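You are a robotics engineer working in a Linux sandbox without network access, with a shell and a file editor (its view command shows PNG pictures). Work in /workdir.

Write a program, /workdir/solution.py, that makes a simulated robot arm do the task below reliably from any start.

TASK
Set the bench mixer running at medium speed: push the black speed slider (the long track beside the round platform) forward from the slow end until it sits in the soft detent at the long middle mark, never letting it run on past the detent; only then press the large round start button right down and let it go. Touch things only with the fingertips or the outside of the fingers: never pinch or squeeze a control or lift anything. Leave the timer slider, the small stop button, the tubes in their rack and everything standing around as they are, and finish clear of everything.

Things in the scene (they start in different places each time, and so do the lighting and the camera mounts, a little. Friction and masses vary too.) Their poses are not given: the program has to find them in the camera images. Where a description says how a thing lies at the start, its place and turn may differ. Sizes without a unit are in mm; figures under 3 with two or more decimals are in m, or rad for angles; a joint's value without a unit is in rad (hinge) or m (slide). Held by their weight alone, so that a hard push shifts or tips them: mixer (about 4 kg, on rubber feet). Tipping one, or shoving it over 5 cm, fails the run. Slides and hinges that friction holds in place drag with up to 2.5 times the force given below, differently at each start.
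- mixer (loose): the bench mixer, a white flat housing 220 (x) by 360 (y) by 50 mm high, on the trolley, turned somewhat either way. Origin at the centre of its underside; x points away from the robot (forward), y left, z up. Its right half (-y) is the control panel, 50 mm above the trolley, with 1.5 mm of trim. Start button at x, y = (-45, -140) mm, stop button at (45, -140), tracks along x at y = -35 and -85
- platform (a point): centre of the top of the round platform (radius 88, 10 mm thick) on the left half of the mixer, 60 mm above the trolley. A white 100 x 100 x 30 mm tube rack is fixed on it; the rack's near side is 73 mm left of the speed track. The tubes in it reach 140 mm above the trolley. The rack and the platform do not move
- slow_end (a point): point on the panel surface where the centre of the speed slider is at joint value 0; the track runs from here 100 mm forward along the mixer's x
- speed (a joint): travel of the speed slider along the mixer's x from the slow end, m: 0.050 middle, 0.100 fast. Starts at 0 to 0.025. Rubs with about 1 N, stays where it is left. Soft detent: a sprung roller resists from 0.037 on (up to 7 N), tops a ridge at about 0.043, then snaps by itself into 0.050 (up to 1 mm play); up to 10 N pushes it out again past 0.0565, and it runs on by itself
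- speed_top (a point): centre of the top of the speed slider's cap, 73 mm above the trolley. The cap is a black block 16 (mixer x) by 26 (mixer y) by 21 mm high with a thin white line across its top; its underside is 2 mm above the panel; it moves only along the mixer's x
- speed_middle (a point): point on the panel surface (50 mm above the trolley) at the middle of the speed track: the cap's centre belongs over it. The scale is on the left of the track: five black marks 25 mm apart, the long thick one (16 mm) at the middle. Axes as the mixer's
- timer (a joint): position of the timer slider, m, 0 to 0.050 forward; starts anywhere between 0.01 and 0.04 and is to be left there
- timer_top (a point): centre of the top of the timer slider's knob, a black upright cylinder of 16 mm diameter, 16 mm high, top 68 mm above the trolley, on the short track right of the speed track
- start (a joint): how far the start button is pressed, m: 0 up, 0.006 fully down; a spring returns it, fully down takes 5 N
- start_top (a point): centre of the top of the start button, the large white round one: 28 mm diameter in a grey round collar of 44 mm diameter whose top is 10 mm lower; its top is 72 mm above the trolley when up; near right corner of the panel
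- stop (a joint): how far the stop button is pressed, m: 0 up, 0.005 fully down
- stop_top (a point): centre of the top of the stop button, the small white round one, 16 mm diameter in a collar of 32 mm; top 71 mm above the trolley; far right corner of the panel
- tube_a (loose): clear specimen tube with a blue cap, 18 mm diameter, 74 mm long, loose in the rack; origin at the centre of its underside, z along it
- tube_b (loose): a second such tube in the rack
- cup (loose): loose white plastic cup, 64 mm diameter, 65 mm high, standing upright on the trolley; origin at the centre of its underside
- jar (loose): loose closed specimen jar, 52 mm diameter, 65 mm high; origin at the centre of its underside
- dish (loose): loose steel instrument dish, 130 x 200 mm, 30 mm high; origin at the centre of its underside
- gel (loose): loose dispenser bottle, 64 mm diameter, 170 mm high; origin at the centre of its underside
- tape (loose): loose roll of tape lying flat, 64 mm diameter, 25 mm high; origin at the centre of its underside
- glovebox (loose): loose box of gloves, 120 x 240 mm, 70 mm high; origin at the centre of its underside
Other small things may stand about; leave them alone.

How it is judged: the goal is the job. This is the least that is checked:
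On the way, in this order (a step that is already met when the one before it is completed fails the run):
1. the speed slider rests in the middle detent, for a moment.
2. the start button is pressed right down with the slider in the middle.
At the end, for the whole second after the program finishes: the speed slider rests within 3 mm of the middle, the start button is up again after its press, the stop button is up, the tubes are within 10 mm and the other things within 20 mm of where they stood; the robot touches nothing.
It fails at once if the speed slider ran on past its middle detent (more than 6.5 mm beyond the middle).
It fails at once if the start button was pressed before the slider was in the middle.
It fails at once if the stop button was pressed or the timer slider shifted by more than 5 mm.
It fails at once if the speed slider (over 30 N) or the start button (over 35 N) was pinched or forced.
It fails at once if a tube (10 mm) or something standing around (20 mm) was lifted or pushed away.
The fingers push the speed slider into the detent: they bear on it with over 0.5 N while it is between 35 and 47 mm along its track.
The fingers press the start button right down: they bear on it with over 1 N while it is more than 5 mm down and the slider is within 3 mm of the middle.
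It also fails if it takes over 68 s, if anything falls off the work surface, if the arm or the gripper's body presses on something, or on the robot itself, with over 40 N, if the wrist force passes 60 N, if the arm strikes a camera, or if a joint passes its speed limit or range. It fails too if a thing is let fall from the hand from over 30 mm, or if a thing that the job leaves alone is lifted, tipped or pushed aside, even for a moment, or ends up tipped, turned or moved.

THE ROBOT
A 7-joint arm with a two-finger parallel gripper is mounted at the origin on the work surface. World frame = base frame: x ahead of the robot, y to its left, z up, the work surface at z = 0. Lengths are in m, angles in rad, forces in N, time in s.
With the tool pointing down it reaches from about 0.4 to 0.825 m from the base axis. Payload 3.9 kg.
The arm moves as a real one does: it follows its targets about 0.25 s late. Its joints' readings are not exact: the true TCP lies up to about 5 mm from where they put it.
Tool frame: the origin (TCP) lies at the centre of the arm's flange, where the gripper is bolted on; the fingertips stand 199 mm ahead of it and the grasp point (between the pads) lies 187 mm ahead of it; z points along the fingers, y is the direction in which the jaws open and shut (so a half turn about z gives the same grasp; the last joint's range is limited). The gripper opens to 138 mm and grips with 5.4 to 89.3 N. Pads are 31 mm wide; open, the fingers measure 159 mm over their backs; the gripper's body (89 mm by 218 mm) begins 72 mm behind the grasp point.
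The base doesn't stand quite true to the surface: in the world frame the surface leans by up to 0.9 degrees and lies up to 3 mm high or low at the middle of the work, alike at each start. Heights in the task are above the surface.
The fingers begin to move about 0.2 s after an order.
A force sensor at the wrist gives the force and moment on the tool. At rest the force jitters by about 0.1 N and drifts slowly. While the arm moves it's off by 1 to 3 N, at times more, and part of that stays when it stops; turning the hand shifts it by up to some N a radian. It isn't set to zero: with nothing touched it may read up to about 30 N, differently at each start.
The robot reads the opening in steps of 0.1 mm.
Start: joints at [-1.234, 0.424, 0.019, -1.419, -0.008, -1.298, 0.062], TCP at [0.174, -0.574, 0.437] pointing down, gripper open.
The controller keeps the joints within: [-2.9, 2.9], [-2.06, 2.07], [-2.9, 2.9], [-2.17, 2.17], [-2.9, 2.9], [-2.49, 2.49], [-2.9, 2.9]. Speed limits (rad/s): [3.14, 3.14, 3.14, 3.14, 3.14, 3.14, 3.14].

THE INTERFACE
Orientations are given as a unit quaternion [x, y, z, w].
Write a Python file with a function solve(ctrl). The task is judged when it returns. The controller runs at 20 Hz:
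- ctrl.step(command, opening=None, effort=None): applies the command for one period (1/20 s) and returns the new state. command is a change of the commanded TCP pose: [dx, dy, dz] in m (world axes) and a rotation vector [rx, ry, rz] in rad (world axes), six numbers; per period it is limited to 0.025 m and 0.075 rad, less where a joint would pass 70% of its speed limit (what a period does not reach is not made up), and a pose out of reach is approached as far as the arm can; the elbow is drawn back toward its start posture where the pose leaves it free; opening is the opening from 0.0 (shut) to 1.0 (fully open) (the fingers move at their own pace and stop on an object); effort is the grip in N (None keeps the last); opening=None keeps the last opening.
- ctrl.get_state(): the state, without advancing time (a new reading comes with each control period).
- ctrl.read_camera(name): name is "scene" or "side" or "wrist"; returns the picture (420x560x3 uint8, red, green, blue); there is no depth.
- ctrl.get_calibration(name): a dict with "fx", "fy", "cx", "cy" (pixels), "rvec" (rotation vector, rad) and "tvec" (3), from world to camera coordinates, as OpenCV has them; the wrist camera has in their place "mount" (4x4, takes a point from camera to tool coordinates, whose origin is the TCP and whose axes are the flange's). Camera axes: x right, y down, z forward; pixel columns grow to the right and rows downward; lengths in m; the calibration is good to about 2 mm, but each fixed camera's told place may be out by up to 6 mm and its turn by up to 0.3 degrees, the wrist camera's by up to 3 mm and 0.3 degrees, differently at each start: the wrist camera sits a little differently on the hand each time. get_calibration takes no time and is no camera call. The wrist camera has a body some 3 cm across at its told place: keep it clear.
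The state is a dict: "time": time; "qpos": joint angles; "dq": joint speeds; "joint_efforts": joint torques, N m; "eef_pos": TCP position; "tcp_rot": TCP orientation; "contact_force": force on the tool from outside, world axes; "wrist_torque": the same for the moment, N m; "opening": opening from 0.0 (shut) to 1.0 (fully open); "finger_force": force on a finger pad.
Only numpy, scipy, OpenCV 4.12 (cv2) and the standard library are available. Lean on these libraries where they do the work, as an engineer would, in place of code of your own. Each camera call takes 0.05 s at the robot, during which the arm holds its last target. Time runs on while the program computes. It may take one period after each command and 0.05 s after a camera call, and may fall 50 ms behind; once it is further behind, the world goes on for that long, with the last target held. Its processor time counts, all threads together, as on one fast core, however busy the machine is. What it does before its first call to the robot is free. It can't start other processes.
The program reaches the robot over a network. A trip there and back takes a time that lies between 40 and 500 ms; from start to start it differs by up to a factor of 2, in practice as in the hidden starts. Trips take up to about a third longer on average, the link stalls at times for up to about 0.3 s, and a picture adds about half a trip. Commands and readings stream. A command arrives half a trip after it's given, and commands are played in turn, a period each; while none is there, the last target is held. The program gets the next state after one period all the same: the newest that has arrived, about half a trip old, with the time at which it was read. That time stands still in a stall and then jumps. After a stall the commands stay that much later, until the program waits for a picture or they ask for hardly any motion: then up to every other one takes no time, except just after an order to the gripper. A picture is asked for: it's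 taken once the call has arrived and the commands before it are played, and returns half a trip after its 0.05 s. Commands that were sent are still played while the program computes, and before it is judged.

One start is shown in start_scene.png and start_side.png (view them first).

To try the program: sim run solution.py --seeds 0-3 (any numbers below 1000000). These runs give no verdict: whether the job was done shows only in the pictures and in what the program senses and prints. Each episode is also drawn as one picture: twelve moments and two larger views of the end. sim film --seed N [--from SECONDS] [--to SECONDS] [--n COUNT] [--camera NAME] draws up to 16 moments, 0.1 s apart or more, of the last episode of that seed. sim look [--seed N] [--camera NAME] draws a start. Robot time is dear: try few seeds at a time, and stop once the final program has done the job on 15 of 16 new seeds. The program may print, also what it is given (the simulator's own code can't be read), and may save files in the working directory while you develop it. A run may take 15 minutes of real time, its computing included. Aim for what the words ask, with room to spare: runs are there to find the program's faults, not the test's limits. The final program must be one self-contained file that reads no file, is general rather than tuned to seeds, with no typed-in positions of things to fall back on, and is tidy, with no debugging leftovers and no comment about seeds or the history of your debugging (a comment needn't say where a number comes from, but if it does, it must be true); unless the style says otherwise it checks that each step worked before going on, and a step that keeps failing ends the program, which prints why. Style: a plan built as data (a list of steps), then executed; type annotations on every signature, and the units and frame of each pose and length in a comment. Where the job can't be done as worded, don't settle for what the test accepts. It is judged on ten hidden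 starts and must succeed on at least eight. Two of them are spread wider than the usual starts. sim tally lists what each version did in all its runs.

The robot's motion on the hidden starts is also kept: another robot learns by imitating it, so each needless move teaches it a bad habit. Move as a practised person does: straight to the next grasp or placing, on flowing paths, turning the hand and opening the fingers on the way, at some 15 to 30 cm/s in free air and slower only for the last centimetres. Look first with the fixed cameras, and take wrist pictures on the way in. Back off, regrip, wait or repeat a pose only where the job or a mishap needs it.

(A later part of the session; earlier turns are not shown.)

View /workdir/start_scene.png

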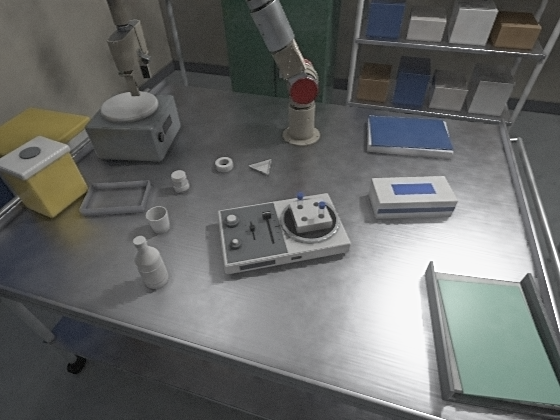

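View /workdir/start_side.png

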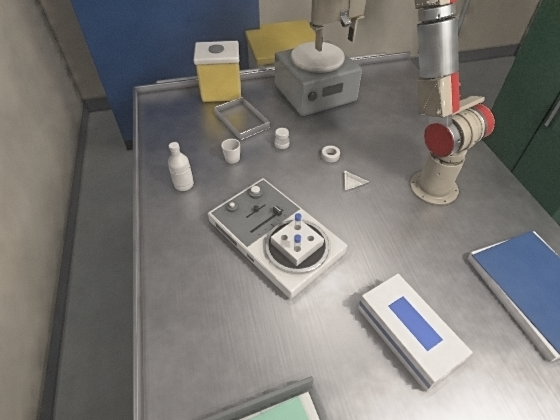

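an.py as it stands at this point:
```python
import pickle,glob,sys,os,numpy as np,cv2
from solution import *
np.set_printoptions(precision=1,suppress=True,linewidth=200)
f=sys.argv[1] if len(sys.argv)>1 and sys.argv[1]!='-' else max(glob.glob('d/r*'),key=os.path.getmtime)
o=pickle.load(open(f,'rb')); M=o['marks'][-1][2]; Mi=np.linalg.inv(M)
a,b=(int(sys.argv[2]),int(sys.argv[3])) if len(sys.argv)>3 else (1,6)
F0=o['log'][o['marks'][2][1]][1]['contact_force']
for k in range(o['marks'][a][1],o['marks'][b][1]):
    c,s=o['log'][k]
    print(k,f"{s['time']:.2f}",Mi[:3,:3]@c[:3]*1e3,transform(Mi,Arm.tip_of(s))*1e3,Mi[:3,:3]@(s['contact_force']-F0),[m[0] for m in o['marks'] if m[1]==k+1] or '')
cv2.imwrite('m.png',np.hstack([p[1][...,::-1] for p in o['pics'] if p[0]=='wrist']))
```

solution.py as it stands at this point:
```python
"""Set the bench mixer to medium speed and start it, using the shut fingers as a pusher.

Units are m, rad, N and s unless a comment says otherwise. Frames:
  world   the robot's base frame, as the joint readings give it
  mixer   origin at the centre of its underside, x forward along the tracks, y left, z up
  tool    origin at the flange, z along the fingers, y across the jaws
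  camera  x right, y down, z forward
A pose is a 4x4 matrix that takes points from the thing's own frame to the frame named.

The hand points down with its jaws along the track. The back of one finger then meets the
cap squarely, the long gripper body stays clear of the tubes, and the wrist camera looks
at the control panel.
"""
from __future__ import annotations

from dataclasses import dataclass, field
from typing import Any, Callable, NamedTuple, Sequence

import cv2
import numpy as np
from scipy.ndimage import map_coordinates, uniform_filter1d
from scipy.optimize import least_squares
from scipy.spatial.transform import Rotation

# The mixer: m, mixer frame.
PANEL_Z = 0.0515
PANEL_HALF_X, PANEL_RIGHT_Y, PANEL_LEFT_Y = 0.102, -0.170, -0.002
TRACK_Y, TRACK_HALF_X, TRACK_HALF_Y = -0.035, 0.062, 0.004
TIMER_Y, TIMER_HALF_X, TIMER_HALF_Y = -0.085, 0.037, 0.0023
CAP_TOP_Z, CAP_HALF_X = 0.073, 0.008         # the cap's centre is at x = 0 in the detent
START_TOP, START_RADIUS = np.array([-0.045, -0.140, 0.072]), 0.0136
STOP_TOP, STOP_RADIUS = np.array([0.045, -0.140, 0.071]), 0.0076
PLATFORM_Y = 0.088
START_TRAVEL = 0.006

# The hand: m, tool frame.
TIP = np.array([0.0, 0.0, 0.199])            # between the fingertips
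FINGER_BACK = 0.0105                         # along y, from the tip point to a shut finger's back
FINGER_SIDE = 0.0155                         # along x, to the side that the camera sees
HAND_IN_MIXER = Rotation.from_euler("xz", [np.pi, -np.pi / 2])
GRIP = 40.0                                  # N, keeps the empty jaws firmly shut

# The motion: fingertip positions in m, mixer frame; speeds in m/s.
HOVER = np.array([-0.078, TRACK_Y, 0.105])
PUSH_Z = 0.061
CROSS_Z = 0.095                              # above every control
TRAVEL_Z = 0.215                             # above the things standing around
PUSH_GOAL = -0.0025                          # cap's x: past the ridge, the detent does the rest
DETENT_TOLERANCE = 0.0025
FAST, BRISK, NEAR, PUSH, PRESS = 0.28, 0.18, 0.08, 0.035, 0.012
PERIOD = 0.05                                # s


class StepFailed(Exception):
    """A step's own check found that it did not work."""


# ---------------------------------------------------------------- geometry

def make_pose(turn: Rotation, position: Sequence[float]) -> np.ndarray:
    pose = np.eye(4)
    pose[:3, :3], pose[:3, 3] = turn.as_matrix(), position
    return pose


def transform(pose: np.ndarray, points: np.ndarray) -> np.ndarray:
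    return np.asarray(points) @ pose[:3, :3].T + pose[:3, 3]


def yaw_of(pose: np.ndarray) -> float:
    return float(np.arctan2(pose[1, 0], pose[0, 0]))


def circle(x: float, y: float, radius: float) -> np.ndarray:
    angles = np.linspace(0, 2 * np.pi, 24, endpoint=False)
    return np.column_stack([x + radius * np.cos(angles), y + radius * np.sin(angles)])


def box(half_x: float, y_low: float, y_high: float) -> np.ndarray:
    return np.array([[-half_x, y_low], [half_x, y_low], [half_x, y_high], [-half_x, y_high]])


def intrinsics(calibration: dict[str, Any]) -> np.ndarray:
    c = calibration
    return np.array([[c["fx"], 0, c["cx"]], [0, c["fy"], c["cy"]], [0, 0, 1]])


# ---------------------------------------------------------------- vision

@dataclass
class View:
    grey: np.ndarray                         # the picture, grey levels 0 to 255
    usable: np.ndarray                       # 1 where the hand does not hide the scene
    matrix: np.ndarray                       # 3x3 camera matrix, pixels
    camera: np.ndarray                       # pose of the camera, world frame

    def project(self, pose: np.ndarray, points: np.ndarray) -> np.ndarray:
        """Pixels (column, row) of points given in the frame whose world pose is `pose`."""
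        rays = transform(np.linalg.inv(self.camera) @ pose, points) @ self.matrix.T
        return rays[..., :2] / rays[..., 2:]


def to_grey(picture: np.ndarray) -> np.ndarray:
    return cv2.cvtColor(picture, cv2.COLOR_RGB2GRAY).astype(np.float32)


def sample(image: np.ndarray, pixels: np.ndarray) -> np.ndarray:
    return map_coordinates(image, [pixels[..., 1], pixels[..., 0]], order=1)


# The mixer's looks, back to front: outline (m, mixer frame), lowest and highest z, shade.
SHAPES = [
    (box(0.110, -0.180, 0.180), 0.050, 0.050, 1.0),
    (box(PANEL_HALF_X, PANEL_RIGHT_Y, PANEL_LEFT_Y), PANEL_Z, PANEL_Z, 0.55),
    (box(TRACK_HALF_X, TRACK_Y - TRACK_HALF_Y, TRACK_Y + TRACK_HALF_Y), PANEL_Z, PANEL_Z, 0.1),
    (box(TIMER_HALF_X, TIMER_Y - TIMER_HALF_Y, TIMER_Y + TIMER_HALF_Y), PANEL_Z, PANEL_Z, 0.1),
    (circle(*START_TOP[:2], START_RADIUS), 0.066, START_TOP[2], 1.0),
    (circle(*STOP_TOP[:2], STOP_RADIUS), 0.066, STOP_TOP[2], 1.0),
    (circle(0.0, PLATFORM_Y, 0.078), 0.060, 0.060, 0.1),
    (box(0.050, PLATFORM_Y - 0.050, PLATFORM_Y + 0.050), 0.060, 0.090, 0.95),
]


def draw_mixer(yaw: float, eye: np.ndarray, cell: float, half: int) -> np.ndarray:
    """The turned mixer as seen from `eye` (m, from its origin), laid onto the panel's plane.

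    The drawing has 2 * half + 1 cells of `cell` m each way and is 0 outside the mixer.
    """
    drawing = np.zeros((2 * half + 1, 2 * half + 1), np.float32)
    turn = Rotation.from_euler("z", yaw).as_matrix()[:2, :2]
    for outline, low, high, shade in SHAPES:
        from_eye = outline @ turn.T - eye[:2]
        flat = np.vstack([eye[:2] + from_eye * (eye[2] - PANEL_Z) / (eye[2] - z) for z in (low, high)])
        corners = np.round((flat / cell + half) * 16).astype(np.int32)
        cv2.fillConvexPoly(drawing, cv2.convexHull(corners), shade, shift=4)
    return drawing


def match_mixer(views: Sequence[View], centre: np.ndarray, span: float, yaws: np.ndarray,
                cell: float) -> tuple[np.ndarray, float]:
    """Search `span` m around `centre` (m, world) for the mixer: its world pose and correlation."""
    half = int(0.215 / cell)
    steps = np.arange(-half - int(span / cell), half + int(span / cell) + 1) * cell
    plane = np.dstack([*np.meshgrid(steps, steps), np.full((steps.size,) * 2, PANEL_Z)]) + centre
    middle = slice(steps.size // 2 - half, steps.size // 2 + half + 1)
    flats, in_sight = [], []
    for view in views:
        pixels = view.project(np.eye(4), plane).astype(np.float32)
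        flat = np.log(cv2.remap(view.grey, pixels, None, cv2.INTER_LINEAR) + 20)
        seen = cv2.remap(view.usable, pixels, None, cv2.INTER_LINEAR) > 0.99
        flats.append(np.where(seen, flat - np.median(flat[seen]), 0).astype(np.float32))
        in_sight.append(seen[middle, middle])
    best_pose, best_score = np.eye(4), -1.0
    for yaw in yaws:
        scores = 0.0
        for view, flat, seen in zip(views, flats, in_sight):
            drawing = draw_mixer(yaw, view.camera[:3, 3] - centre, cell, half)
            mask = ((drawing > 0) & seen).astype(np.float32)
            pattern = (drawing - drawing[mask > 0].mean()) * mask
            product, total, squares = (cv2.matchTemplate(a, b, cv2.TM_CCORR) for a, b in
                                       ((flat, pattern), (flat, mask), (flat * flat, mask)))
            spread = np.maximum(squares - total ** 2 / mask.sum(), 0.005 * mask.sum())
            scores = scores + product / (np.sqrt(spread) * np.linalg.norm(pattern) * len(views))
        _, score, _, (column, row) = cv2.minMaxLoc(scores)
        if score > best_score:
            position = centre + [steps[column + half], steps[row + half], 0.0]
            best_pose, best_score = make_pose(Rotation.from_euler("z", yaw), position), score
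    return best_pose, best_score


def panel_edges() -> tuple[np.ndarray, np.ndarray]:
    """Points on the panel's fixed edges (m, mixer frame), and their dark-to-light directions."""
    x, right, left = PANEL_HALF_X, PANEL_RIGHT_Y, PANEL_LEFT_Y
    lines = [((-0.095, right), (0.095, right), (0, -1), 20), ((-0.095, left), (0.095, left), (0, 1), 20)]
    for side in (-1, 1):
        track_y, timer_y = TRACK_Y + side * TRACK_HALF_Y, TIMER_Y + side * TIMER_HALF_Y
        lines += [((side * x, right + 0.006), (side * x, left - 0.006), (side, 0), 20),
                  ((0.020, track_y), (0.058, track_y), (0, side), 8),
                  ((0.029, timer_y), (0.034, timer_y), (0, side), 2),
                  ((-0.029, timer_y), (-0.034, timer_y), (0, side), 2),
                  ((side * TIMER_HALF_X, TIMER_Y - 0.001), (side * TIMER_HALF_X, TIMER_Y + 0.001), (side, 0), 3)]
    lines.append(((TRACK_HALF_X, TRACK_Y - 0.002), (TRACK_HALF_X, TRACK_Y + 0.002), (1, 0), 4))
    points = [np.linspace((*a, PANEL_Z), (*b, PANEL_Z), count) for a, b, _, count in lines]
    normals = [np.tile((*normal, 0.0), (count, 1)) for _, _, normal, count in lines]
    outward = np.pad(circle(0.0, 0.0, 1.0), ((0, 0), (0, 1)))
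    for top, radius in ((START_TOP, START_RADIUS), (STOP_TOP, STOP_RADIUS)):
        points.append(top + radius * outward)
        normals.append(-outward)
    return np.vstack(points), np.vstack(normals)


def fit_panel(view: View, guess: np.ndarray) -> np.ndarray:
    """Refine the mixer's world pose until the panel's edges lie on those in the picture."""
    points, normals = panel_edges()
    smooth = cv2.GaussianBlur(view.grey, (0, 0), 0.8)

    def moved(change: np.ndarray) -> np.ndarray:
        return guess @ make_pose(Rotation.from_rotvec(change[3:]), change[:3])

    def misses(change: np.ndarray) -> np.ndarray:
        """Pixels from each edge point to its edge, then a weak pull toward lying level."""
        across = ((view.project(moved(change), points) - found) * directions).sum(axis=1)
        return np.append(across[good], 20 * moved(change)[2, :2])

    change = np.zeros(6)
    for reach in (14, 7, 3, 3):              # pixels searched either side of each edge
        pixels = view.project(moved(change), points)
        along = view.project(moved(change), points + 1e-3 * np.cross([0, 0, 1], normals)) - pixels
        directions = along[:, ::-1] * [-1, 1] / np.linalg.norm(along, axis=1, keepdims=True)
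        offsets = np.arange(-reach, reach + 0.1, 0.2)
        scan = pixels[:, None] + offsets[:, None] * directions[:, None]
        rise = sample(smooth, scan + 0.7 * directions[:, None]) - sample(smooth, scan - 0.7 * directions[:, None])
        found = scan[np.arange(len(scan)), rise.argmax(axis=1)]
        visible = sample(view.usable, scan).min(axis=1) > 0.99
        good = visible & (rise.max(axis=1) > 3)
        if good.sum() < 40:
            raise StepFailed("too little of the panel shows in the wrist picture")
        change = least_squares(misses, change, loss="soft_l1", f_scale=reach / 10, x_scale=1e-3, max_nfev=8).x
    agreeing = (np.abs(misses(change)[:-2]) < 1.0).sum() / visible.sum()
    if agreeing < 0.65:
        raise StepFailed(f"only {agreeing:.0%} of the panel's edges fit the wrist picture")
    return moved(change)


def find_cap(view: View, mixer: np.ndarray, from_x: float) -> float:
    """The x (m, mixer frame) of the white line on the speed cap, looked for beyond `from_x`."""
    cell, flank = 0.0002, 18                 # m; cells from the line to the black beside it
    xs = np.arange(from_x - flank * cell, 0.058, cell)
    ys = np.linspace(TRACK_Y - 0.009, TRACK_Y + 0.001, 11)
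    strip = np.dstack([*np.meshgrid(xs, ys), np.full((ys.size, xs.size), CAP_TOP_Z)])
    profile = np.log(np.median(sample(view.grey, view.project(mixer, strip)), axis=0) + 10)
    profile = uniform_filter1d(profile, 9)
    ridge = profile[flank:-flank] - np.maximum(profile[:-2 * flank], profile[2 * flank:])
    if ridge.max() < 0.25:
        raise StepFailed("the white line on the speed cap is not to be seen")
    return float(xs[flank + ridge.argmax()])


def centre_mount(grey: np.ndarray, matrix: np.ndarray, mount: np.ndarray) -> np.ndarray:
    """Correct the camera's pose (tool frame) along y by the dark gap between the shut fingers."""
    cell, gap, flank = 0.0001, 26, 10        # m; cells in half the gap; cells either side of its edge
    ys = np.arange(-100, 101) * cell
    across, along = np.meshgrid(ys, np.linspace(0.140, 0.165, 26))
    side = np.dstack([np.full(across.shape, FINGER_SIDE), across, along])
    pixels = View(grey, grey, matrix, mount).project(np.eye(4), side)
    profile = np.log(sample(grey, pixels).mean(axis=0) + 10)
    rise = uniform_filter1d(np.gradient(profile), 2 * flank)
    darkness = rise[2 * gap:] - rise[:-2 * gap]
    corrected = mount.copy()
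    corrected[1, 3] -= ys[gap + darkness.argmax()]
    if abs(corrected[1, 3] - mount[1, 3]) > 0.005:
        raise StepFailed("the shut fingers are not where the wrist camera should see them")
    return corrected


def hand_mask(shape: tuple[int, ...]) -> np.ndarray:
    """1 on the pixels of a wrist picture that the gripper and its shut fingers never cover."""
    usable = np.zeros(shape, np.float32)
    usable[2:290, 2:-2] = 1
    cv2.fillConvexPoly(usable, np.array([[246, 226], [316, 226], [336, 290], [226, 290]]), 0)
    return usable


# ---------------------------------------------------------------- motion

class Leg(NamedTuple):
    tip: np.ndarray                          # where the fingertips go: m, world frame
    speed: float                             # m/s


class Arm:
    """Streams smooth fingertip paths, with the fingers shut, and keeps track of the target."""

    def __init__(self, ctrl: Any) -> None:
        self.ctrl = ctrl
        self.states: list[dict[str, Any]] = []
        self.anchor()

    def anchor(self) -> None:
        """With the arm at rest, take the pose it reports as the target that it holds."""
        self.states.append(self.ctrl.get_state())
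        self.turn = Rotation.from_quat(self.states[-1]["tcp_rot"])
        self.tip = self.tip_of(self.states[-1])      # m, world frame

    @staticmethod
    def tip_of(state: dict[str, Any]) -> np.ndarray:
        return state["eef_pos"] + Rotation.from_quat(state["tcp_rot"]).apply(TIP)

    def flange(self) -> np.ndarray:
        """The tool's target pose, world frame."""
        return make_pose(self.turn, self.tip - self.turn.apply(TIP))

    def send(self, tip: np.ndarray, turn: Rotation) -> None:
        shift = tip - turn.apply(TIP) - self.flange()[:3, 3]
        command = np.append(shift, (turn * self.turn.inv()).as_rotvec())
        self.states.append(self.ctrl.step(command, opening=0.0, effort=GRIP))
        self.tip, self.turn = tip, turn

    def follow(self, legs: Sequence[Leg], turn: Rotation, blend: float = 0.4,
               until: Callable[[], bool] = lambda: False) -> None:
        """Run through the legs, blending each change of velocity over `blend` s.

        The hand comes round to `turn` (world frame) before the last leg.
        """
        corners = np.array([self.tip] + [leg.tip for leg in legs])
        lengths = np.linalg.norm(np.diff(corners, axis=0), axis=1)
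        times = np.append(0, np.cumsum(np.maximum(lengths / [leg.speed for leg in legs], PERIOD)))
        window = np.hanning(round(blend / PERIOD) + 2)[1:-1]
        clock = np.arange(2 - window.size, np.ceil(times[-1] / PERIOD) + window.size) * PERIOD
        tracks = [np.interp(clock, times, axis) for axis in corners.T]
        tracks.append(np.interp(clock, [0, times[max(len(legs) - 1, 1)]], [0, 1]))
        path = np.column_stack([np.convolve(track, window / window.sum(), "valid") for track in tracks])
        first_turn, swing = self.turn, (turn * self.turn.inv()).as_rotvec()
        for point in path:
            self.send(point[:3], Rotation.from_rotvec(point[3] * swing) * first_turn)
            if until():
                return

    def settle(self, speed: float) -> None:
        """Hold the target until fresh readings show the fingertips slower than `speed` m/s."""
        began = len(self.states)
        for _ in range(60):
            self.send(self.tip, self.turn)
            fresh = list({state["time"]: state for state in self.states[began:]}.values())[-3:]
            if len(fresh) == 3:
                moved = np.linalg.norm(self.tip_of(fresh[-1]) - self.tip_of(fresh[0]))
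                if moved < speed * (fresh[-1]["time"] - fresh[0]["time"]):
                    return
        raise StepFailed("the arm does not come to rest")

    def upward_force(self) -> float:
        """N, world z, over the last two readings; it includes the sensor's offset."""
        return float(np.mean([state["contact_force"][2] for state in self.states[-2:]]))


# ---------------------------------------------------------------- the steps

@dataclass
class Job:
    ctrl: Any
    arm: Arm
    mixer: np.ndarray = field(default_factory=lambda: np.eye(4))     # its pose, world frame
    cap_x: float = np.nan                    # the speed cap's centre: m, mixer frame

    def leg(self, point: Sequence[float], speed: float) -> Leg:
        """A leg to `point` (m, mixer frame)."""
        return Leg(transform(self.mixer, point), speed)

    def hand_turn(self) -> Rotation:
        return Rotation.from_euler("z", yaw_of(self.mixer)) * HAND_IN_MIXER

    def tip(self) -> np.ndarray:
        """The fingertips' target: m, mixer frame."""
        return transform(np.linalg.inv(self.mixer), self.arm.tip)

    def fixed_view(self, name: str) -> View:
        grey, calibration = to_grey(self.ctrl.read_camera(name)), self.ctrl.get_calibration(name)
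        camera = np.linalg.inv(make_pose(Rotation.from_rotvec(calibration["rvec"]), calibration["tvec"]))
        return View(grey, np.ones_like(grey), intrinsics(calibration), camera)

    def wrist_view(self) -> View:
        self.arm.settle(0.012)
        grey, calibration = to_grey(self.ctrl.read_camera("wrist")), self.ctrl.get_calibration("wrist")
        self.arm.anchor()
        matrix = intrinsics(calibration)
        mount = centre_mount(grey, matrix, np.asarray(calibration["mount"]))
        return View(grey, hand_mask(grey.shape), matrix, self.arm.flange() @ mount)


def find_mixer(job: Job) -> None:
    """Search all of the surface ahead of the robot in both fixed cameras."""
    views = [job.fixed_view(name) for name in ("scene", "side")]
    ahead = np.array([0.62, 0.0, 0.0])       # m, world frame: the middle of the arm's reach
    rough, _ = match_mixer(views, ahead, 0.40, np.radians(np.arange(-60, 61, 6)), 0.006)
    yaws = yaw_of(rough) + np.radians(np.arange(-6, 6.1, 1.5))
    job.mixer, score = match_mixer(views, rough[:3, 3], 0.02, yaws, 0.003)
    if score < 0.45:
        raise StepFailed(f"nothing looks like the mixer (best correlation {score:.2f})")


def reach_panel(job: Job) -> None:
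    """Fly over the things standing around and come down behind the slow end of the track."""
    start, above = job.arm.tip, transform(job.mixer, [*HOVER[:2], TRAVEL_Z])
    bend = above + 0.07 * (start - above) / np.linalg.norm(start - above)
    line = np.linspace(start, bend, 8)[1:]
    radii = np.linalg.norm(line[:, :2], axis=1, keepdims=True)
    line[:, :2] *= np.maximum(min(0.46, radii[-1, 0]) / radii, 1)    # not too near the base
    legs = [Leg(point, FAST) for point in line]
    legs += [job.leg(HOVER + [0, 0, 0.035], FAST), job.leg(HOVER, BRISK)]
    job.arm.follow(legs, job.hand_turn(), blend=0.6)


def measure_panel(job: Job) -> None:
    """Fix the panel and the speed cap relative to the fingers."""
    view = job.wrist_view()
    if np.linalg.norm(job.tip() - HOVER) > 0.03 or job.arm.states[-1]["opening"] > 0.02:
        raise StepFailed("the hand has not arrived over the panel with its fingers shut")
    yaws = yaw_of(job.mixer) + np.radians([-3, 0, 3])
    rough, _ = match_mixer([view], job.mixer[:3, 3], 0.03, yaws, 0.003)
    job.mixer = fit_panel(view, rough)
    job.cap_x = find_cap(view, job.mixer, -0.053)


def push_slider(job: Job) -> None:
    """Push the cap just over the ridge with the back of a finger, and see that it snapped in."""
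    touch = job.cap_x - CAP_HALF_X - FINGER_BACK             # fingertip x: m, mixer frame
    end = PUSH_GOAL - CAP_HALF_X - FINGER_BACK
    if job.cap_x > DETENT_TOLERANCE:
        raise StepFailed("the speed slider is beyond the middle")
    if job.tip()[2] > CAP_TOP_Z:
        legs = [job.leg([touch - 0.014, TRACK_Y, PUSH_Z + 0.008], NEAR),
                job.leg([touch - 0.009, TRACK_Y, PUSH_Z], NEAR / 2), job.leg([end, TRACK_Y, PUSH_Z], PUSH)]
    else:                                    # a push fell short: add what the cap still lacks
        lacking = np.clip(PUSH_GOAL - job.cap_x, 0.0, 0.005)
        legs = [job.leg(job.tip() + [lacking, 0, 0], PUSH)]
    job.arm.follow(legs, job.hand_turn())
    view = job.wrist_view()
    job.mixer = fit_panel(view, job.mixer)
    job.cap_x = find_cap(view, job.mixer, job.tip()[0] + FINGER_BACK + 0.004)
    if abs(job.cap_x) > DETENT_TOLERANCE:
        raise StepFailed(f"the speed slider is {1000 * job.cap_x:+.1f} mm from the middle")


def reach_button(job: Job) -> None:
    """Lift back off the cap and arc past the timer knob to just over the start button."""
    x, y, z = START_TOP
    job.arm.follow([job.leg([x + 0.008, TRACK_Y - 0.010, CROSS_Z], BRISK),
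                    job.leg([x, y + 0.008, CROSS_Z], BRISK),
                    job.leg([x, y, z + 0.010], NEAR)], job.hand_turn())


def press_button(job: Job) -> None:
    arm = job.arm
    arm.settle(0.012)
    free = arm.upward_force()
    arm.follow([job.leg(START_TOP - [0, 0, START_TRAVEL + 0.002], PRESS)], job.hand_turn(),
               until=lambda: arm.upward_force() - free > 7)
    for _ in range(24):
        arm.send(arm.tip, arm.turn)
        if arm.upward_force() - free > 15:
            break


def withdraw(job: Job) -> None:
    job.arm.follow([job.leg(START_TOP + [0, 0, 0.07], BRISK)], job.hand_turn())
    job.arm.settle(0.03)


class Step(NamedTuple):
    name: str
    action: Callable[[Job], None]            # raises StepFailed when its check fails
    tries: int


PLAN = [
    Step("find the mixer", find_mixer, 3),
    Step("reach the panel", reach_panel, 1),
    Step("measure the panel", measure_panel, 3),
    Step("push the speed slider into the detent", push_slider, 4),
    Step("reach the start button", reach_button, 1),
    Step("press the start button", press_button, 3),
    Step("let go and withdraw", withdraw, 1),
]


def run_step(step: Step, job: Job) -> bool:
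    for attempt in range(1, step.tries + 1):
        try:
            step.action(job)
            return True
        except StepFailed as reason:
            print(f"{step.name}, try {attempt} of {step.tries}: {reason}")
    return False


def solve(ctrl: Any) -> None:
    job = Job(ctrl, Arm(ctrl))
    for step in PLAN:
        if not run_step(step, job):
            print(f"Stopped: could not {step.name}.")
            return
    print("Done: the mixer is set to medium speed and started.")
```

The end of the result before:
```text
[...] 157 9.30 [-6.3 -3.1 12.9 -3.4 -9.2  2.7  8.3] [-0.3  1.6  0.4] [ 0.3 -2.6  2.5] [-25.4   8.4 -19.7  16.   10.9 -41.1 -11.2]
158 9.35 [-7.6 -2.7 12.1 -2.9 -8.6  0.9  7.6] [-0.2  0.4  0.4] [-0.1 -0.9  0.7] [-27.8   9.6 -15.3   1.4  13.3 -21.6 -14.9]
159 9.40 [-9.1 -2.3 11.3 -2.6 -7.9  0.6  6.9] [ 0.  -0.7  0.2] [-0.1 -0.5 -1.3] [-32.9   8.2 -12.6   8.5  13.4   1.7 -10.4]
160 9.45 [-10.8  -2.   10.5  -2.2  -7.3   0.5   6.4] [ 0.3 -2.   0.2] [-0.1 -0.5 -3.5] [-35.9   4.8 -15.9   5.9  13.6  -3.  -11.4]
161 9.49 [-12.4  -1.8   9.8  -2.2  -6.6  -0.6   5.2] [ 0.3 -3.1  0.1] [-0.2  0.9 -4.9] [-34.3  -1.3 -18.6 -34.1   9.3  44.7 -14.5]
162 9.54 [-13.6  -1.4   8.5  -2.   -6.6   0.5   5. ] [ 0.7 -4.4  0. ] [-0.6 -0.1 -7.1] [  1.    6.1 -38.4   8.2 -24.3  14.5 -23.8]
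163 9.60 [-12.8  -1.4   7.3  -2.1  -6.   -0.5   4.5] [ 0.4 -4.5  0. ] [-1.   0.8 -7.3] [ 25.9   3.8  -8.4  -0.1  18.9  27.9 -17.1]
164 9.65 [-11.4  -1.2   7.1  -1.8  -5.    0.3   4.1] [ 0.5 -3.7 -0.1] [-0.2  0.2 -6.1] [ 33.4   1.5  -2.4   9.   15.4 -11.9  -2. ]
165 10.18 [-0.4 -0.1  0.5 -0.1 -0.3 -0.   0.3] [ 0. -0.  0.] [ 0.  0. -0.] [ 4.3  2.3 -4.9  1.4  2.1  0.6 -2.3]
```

```bash
cd /workdir; python3 - <<'E'
s=open('solution.py').read()
def rep(a,b):
    global s
    assert s.count(a)==1,a
    s=s.replace(a,b)
def between(a,b,new):
    global s
    i,j=s.index(a),s.index(b); s=s[:i]+new+s[j:]
between("# The motion:","class StepFailed",'''# The motion: m, mixer frame; fingertip positions unless a comment says otherwise.
HOVER = np.array([-0.078, TRACK_Y, 0.100])
PUSH_Z = 0.062
CROSS_Z = 0.095                              # above every control
CLEAR_Z = 0.140                              # where the hand finishes
TRAVEL_Z = 0.215                             # above the things standing around
PUSH_GOAL = -0.003                           # the cap's x: past the ridge, the detent does the rest
DETENT_TOLERANCE = 0.002                     # the cap's x, either way
HEIGHT_DOUBT = 0.005                         # how far a height from the wrist camera may be out

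FAST, BRISK, NEAR, PUSH, EASE, CREEP = 0.28, 0.18, 0.10, 0.045, 0.022, 0.0025    # m/s
TOUCH_FORCE, BOTTOM_FORCE = 1.2, 7.5         # N on the start button: touched; on its end stop
PERIOD = 0.05                                # s


''')
rep("START_TRAVEL = 0.006\n","START_TRAVEL = 0.006\nRUN_ON_X = 0.0065                            # beyond this the cap has left the detent\n")
rep("TRACK_Y - 0.009, TRACK_Y + 0.001, 11","TRACK_Y - 0.011, TRACK_Y - 0.003, 11")
rep('''blend: float = 0.4,
               until: Callable[[], bool] = lambda: False) -> None:''',"blend: float = 0.4) -> None:")
between("            if until():","# ---------------------------------------------------------------- the steps",'''
    def hold_until(self, condition: Callable[[], bool], patience: float) -> bool:
        """Hold the target for up to `patience` s; tell whether the condition came true."""
        for _ in range(round(patience / PERIOD)):
            self.send(self.tip, self.turn)
            if condition():
                return True
        return False

    def speed(self) -> float:
        """The fingertips' speed in m/s over the last three distinct readings."""
        first, *_, last = list({state["time"]: state for state in self.states}.values())[-3:]
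        return float(np.linalg.norm(self.tip_of(last) - self.tip_of(first)) / (last["time"] - first["time"]))

    def upward_force(self, readings: int) -> float:
        """N along world z, sensor offset included: the median of the last `readings` readings."""
        return float(np.median([state["contact_force"][2] for state in self.states[-readings:]]))


''')
rep('''    cap_x: float = np.nan                    # the speed cap's centre: m, mixer frame
''','''    cap_x: float = np.nan                    # the speed cap's centre: m, mixer frame
    free_force: float = np.nan               # the sensor's reading with nothing touched: N, world z
''')
rep('''    def fixed_view''','''    def tip_reading(self) -> np.ndarray:
        """Where the fingertips last were reported: m, mixer frame."""
        return transform(np.linalg.inv(self.mixer), self.arm.tip_of(self.arm.states[-1]))

    def fixed_view''')
rep("        self.arm.settle(0.012)\n        grey","        grey")
between("def measure_panel","class Step(NamedTuple)",'''def measure_panel(job: Job) -> None:
    """Fix the panel and the speed cap relative to the fingers, once the hand is steady."""
    def steady() -> bool:
        return np.linalg.norm(job.tip_reading() - HOVER) < 0.03 and job.arm.speed() < 0.015

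    if not job.arm.hold_until(steady, 3.0) or job.arm.states[-1]["opening"] > 0.02:
        raise StepFailed("the hand has not come to rest over the panel with its fingers shut")
    view = job.wrist_view()
    yaws = yaw_of(job.mixer) + np.radians([-3, 0, 3])
    rough, _ = match_mixer([view], job.mixer[:3, 3], 0.03, yaws, 0.003)
    mixer = fit_panel(view, rough)
    cap_x = find_cap(view, mixer, -0.053)
    if cap_x > -0.015:
        raise StepFailed(f"the speed cap seems to be at {1000 * cap_x:+.0f} mm, not near the slow end")
    job.mixer, job.cap_x = mixer, cap_x


def push_slider(job: Job) -> None:
    """Drop in behind the cap and push it just over the ridge with the back of a finger."""
    touch = job.cap_x - CAP_HALF_X - FINGER_BACK             # fingertip x: m, mixer frame
    end = PUSH_GOAL - CAP_HALF_X - FINGER_BACK               # likewise
    job.arm.follow([job.leg([touch - 0.016, TRACK_Y, PUSH_Z + 0.010], NEAR),
                    job.leg([touch - 0.010, TRACK_Y, PUSH_Z], PUSH),
                    job.leg([end - 0.012, TRACK_Y, PUSH_Z], PUSH),
                    job.leg([end, TRACK_Y, PUSH_Z], EASE)], job.hand_turn())


def confirm_detent(job: Job) -> None:
    """See that the cap sits at the middle; if not, shift the finger by what is amiss."""
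    job.arm.hold_until(lambda: abs(job.tip_reading()[0] - job.tip()[0]) < 0.003, 1.0)
    view = job.wrist_view()
    job.mixer = fit_panel(view, job.mixer)
    job.cap_x = find_cap(view, job.mixer, job.tip()[0] + FINGER_BACK + 0.003)
    if abs(job.cap_x) <= DETENT_TOLERANCE:
        return
    if job.cap_x < RUN_ON_X:
        amiss = np.clip(PUSH_GOAL - job.cap_x, -0.005, 0.005)
        job.arm.follow([job.leg(job.tip() + [amiss, 0, 0], EASE)], job.hand_turn())
    raise StepFailed(f"the speed slider is {1000 * job.cap_x:+.1f} mm from the middle")


def reach_button(job: Job) -> None:
    """Lift back off the cap and arc past the timer knob to just over the start button."""
    x, y, z = START_TOP
    job.arm.follow([job.leg([x + 0.008, TRACK_Y - 0.010, CROSS_Z], BRISK),
                    job.leg([x, y + 0.008, CROSS_Z], BRISK),
                    job.leg([x, y, z + HEIGHT_DOUBT], NEAR)], job.hand_turn())


def press_button(job: Job) -> None:
    """Press until the force shows the button's end stop.

    Readings come late, so the target moves briskly only while it is less than the button's
    travel below a height known to be free, and creeps beyond that.
    """
    arm, (x, y, top) = job.arm, START_TOP
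    target, free_z = job.tip()[2], top + HEIGHT_DOUBT        # heights: m, mixer frame
    job.free_force = arm.upward_force(10)
    while True:
        height = job.tip_reading()[2]
        if height > top + HEIGHT_DOUBT:
            job.free_force = arm.upward_force(10)
        load = arm.upward_force(2) - job.free_force
        if load > BOTTOM_FORCE:
            break
        if load < TOUCH_FORCE:
            free_z = min(free_z, height)
        if target < top - START_TRAVEL - 2 * HEIGHT_DOUBT:
            raise StepFailed("the fingers met no end stop")
        safe_z = free_z - START_TRAVEL + 0.001
        target = min(max(target - EASE * PERIOD, safe_z), target - CREEP * PERIOD)
        arm.send(transform(job.mixer, [x, y, target]), arm.turn)
    if abs(height - (top - START_TRAVEL)) > HEIGHT_DOUBT + 0.001:
        raise StepFailed(f"the fingers were stopped {1000 * (top - height):.1f} mm below the button's top")


def rise(job: Job) -> None:
    x, y, z = job.tip()
    if z < CLEAR_Z - 0.01:
        job.arm.follow([job.leg([x, y, CLEAR_Z], BRISK)], job.arm.turn)


def withdraw(job: Job) -> None:
    """Let the button go, straight up, and see that nothing bears on the hand."""
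    def clear() -> bool:
        return job.tip_reading()[2] > CROSS_Z and abs(job.arm.upward_force(3) - job.free_force) < 3

    rise(job)
    if not job.arm.hold_until(clear, 2.0):
        raise StepFailed("the hand is not clear")


''')
between("PLAN = [","def run_step",'''PLAN = [
    Step("find the mixer", find_mixer, 3),
    Step("reach the panel", reach_panel, 1),
    Step("measure the panel", measure_panel, 3),
    Step("push the speed slider", push_slider, 1),
    Step("confirm the detent", confirm_detent, 4),
    Step("reach the start button", reach_button, 1),
    Step("press the start button", press_button, 1),
    Step("let go and withdraw", withdraw, 1),
]


''')
rep('''{step.name}.")
''','''{step.name}.")
            rise(job)
''')
open('solution.py','w').write(s)
E
cat > summ.py <<'E'
import pickle,glob,sys,os,numpy as np,cv2
from solution import *
np.set_printoptions(precision=1,suppress=True,linewidth=200)
fs=sorted(glob.glob('d/r*'),key=os.path.getmtime)[-int(sys.argv[1]):]; ims=[]
for f in fs:
    o=pickle.load(open(f,'rb')); mk=o['marks']; L=o['log']
    w=[p[1][:330,:,::-1] for p in o['pics'] if p[0]=='wrist']; ims.append(np.hstack([w[0],w[-1]]))
    if len(mk)<8: print(f,'incomplete'); continue
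    def tr(a,b,M):
        Mi=np.linalg.inv(M); return np.array([transform(Mi,Arm.tip_of(s))*1e3 for _,s in L[a:b]]),np.array([Mi[:3,:3]@s['contact_force'] for _,s in L[a:b]])
    p,F=tr(mk[2][1],mk[4][1]+5,mk[4][2]); F-=F[0]
    q,G=tr(mk[5][1],None,mk[4][2]); g=G[:,2]-np.median(G[:10,2]); k=g.argmax()
    d=transform(np.linalg.inv(mk[4][2]),transform(mk[2][2],[0,-.035,.05]))*1e3-[0,-35,50]
    print(f[2:],'coarse err',(mk[0][2]-mk[2][2])[:3,3]*1e3,'fit1-fit2',d,f"| push maxx {p[:,0].max():.1f} minz {p[:,2].min():.1f} F {F[:,0].min():.1f} cap {mk[4][3]*1e3:.1f} | press",q[k],f"F {g[k]:.1f} down {(g>5.5).sum()*.05:.2f}s touch z {q[:k][g[:k]<1.2][-1,2]:.1f}")
if len(ims)%2: ims.append(ims[0]*0)
m=np.vstack([np.hstack(ims[i:i+2]) for i in range(0,len(ims),2)]); cv2.imwrite('m.png',cv2.resize(m,None,fx=.8,fy=.8,interpolation=cv2.INTER_AREA))
E
cat solution.py devtail.py > dev.py; sim run dev.py --seeds 6-9; python3 summ.py 4; python3 an.py - 5 7
```

View /workdir/m.png

```text
seed 6: ran (13.82 s, 0.09 s of it while the program computed)
  peaks (forces smoothed over 0.04 s; joint_speed as a share of its limit): {'wrist_N': 10.58, 'joint_speed': 0.29}
  printed:
       0.74 find the mixer     mixer [671. -42.   0.] yaw -27.0 cap nan tip [-198.9 -699.3  231.8]
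       4.04 reach the panel    mixer [671. -42.   0.] yaw -27.0 cap nan tip [-78. -35. 100.]
       5.28 measure the panel  mixer [ 6.691e+02 -3.920e+01 -3.000e-01] yaw -26.7 cap -42.8 tip [-79.8 -37.5 105.8]
       7.62 push the speed sli mixer [ 6.691e+02 -3.920e+01 -3.000e-01] yaw -26.7 cap -42.8 tip [-21.5 -35.   62. ]
       8.19 confirm the detent mixer [ 6.685e+02 -4.590e+01 -4.000e-01] yaw -27.0 cap -0.2 tip [-20.7 -32.1  63.1]
       9.44 reach the start bu mixer [ 6.685e+02 -4.590e+01 -4.000e-01] yaw -27.0 cap -0.2 tip [ -45. -140.   77.]
      11.44 press the start bu mixer [ 6.685e+02 -4.590e+01 -4.000e-01] yaw -27.0 cap -0.2 tip [ -45.  -140.    64.7]
      12.29 let go and withdra mixer [ 6.685e+02 -4.590e+01 -4.000e-01] yaw -27.0 cap -0.2 tip [ -45. -140.  140.]
    Done: the mixer is set to medium speed and started.
    /workdir/d/r22359641.pkl
seed 7: ran (14.86 s, 0.1 s of it while the program computed)
  peaks (forces smoothed over 0.04 s; joint_speed as a share of its limit): {'wrist_N': 13.36, 'joint_speed': 0.26}
  printed:
       0.81 find the mixer     mixer [671.  99.   0.] yaw -10.5 cap nan tip [-363.6 -752.6  231.8]
       4.46 reach the panel    mixer [671.  99.   0.] yaw -10.5 cap nan tip [-78. -35. 100.]
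       5.96 measure the panel  mixer [672.6  94.9  -2.7] yaw -11.2 cap -50.2 tip [-84.  -35.6 107.5]
       8.50 push the speed sli mixer [672.6  94.9  -2.7] yaw -11.2 cap -50.2 tip [-21.5 -35.   62. ]
       9.03 confirm the detent mixer [670.3 103.2  -3.3] yaw -10.2 cap 0.7 tip [-18.  -41.4  63. ]
      10.28 reach the start bu mixer [670.3 103.2  -3.3] yaw -10.2 cap 0.7 tip [ -45. -140.   77.]
      12.39 press the start bu mixer [670.3 103.2  -3.3] yaw -10.2 cap 0.7 tip [ -45.  -140.    64.5]
      13.29 let go and withdra mixer [670.3 103.2  -3.3] yaw -10.2 cap 0.7 tip [ -45. -140.  140.]
    Done: the mixer is set to medium speed and started.
    /workdir/d/r22359634.pkl
seed 8: ran (13.84 s, 0.1 s of it while the program computed)
  peaks (forces smoothed over 0.04 s; joint_speed as a share of its limit): {'wrist_N': 12.18, 'joint_speed': 0.31}
  printed:
       0.67 find the mixer     mixer [545.  81.   0.] yaw 4.5 cap nan tip [-419.  -624.8  231.8]
       4.02 reach the panel    mixer [545.  81.   0.] yaw 4.5 cap nan tip [-78. -35. 100.]
       6.03 measure the panel  mixer [544.7  89.3  -1.7] yaw 4.0 cap -32.0 tip [-82.  -42.4 107.1]
       8.18 push the speed sli mixer [544.7  89.3  -1.7] yaw 4.0 cap -32.0 tip [-21.5 -35.   62. ]
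       8.60 confirm the detent mixer [544.5  88.5  -2.4] yaw 4.2 cap 0.3 tip [-20.6 -34.3  62.9]
       9.85 reach the start bu mixer [544.5  88.5  -2.4] yaw 4.2 cap 0.3 tip [ -45. -140.   77.]
      11.50 press the start bu mixer [544.5  88.5  -2.4] yaw 4.2 cap 0.3 tip [ -45. -140.   66.]
      12.35 let go and withdra mixer [544.5  88.5  -2.4] yaw 4.2 cap 0.3 tip [ -45. -140.  140.]
    Done: the mixer is set to medium speed and started.
    /workdir/d/r22359515.pkl
seed 9: ran (14.16 s, 0.1 s of it while the program computed)
  peaks (forces smoothed over 0.04 s; joint_speed as a share of its limit): {'wrist_N': 11.92, 'joint_speed': 0.22}
  printed:
       0.85 find the mixer     mixer [560. -12.   0.] yaw 9.0 cap nan tip [-466.9 -495.8  231.8]
       3.90 reach the panel    mixer [560. -12.   0.] yaw 9.0 cap nan tip [-78. -35. 100.]
       5.46 measure the panel  mixer [558.6 -17.3  -1.9] yaw 8.4 cap -25.4 tip [-79.4 -31.6 107. ]
       7.50 push the speed sli mixer [558.6 -17.3  -1.9] yaw 8.4 cap -25.4 tip [-21.5 -35.   62. ]
       8.12 confirm the detent mixer [558.1 -17.7  -1.3] yaw 8.6 cap -0.4 tip [-20.3 -33.6  61.9]
       9.37 reach the start bu mixer [558.1 -17.7  -1.3] yaw 8.6 cap -0.4 tip [ -45. -140.   77.]
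      11.67 press the start bu mixer [558.1 -17.7  -1.3] yaw 8.6 cap -0.4 tip [ -45.  -140.    64.7]
      12.57 let go and withdra mixer [558.1 -17.7  -1.3] yaw 8.6 cap -0.4 tip [ -45. -140.  140.]
    Done: the mixer is set to medium speed and started.
    /workdir/d/r22359595.pkl
seed 6 drawn, picture: /workdir/pics/film_8_6.png
seed 7 drawn, picture: /workdir/pics/film_8_7.png
seed 8 drawn, picture: /workdir/pics/film_8_8.png
seed 9 drawn, picture: /workdir/pics/film_8_9.png
4 run
r22359515.pkl coarse err [ 0.3 -8.3  1.7] fit1-fit2 [0.3 0.5 0.4] | push maxx -20.6 minz 62.1 F -6.1 cap 0.3 | press [ -45.  -140.2   67.4] F 12.3 down 0.75s touch z 74.4
r22359595.pkl coarse err [1.4 5.3 1.9] fit1-fit2 [ 0.2  0.6 -0.4] | push maxx -20.3 minz 61.1 F -9.6 cap -0.4 | press [ -44.9 -140.6   66.5] F 11.9 down 0.85s touch z 72.9
r22359634.pkl coarse err [-1.6  4.1  2.7] fit1-fit2 [ 3.1 -7.9  0.5] | push maxx -17.9 minz 61.7 F -5.1 cap 0.7 | press [ -45.1 -141.    66.8] F 12.3 down 0.75s touch z 72.8
r22359641.pkl coarse err [ 1.9 -2.8  0.3] fit1-fit2 [-2.4  5.8 -0.1] | push maxx -21.0 minz 61.6 F -3.6 cap -0.2 | press [ -46.5 -136.4   66.2] F 11.1 down 0.75s touch z 72.5
158 9.49 [-0.   0.  -1.1] [ -44.1 -124.    91.7] [ 0.4 -1.2  0.1] 
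159 9.54 [-0.   0.  -1.1] [ -44.6 -128.    89.5] [ 0.4 -1.2  0.8] 
160 9.59 [ 0.  -0.  -1.1] [ -45.5 -129.7   87.3] [ 0.9 -0.8 -0.3] 
161 9.63 [ 0.  -0.  -1.1] [ -46.  -129.3   85.8] [ 0.5 -1.3  0.1] 
162 9.69 [ 0.  -0.  -0.6] [ -46.2 -128.4   84.2] [ 0.9 -0.8 -0.5] 
163 9.74 [-0.   0.  -0.1] [ -46.6 -128.6   83.5] [0.3 0.1 0.6] 
164 9.79 [ 0.  -0.  -0.1] [ -46.7 -129.4   82.7] [0.4 0.4 0.4] 
165 9.84 [ 0.  -0.  -0.1] [ -46.5 -130.8   81.9] [0.2 0.1 0.9] 
166 9.89 [-0.   0.  -0.1] [ -46.2 -132.2   80.6] [0.1 0.7 0.3] 
167 9.94 [ 0.   0.  -0.1] [ -46.3 -133.8   78.9] [-0.3  0.2  0. ] 
168 9.99 [-0.  -0.  -0.1] [ -46.1 -135.7   77.3] [ 0.   0.2 -0.4] 
169 10.03 [ 0.   0.  -0.1] [ -46.2 -136.6   76.1] [ 0.6 -0.3  0.1] 
170 10.09 [-0.  -0.  -0.1] [ -46.4 -136.2   74.7] [-0.3  0.8  0.7] 
171 10.13 [ 0.   0.  -1.1] [ -46.5 -136.1   73.9] [0.4 0.5 0.8] 
172 10.19 [-0. -0. -1.] [ -46.5 -136.4   73. ] [ 0.3 -0.2  0.5] 
173 10.23 [-0.  -0.  -0.8] [ -46.5 -136.6   72.5] [ 0.5 -0.1  0.9] 
174 10.28 [ 0.   0.  -0.5] [ -46.5 -136.6   72.3] [0.2 0.3 2. ] 
175 10.34 [ 0.  -0.  -0.1] [ -46.5 -136.6   72. ] [0.1 0.3 1.9] 
176 10.39 [ 0.  -0.  -0.1] [ -46.5 -136.6   71.7] [-0.1 -0.1  1.8] 
177 10.44 [-0.   0.  -0.1] [ -46.5 -136.6   71.5] [-0.  -0.   2.2] 
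178 10.48 [ 0.  -0.  -0.1] [ -46.5 -136.6   71.2] [0.  0.3 2.6] 
179 10.54 [ 0.  -0.  -0.1] [ -46.5 -136.6   70.5] [0.3 0.2 2.8] 
180 10.58 [ 0.  -0.  -0.1] [ -46.5 -136.6   70. ] [ 0.3 -0.6  3.4] 
181 10.63 [-0.   0.  -0.1] [ -46.5 -136.6   69.4] [ 0.1 -0.9  3.7] 
182 10.69 [ 0.  -0.  -0.1] [ -46.5 -136.6   68.8] [-0.1 -1.2  3.9] 
183 10.74 [ 0.  -0.  -0.1] [ -46.5 -136.6   68.4] [-0.2 -1.1  4. ] 
184 10.78 [-0.   0.  -0.1] [ -46.5 -136.6   68.1] [-0.1 -1.4  4.1] 
185 10.84 [ 0.  -0.  -0.1] [ -46.5 -136.6   67.8] [ 0.2 -1.3  4.5] 
186 10.89 [ 0.  -0.  -0.1] [ -46.5 -136.6   67.6] [ 0.1 -1.6  4.7] 
187 10.93 [ 0.  -0.  -0.1] [ -46.5 -136.6   67.4] [-0.  -1.9  4.7] 
188 10.99 [-0.   0.  -0.1] [ -46.5 -136.5   67.2] [ 0.1 -1.9  4.7] 
189 11.03 [ 0.  -0.  -0.1] [ -46.5 -136.5   67. ] [-0.1 -2.1  5. ] 
190 11.09 [ 0.  -0.  -0.1] [ -46.5 -136.5   66.8] [ 0.1 -2.1  5. ] 
191 11.14 [-0.   0.  -0.1] [ -46.6 -136.5   66.7] [ 0.5 -2.   5. ] 
192 11.19 [ 0.  -0.  -0.1] [ -46.5 -136.5   66.5] [ 0.5 -2.1  5. ] 
193 11.24 [ 0.  -0.  -0.1] [ -46.5 -136.5   66.4] [ 0.5 -2.1  5.2] 
194 11.28 [ 0.  -0.  -0.1] [ -46.6 -136.5   66.4] [ 0.2 -2.   6.1] 
195 11.33 [-0.   0.  -0.1] [ -46.6 -136.5   66.3] [ 0.2 -1.8  6.8] 
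196 11.39 [ 0.  -0.  -0.1] [ -46.6 -136.5   66.3] [-0.2 -1.9  7.4] 
197 11.44 [ 0.  -0.  -0.1] [ -46.6 -136.5   66.3] [-0.2 -2.   7.9] ['press the start button']
198 11.49 [ 0.  -0.   0.2] [ -46.5 -136.4   66.3] [-0.3 -1.8  8.6] 
199 11.54 [0.  0.  1.1] [ -46.5 -136.4   66.3] [-0.5 -1.8  9.1] 
200 11.59 [0.  0.  2.6] [ -46.5 -136.4   66.3] [-0.6 -1.9  9.5] 
201 11.63 [-0.   0.   4.5] [ -46.5 -136.4   66.2] [-0.6 -1.9  9.8] 
202 11.69 [0.  0.  6.4] [ -46.5 -136.4   66.2] [-0.7 -1.9 10.5] 
203 11.74 [-0.  -0.   7.9] [ -46.5 -136.4   66.2] [-1.1 -1.8 11. ] 
204 11.78 [-0.   0.   8.8] [ -46.5 -136.4   66.2] [-1.  -1.7 11.3] 
205 11.84 [0. 0. 9.] [ -46.4 -136.4   66.2] [-0.9 -1.8 11. ] 
206 11.89 [0.  0.  8.9] [ -46.4 -136.4   66.2] [-0.7 -1.8 10.8] 
207 11.94 [0.  0.  8.2] [ -46.4 -136.4   66.2] [-0.6 -1.8 10.7] 
208 11.99 [-0. -0.  7.] [ -46.5 -136.4   66.2] [ 1.  -1.3  9.4] 
209 12.04 [0.  0.  5.2] [ -46.5 -136.4   66.4] [ 2.5 -1.   3.8] 
210 12.08 [-0.  -0.   3.3] [ -46.8 -136.3   68. ] [ 4.2 -0.8  2.6] 
211 12.14 [-0.  -0.   1.6] [ -49.9 -135.7   73.4] [1.2 0.4 0.4] 
212 12.18 [-0.  -0.   0.5] [ -53.  -135.8   78.5] [ 0.1  1.1 -1.5] 
213 12.24 [0.  0.  0.1] [ -54.4 -136.2   87.7] [-0.2 -1.  -0.7] 
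214 12.29 [0. 0. 0.] [ -52.3 -135.9   96.2] [ 1.4 -0.8  0.9] ['let go and withdraw']
```

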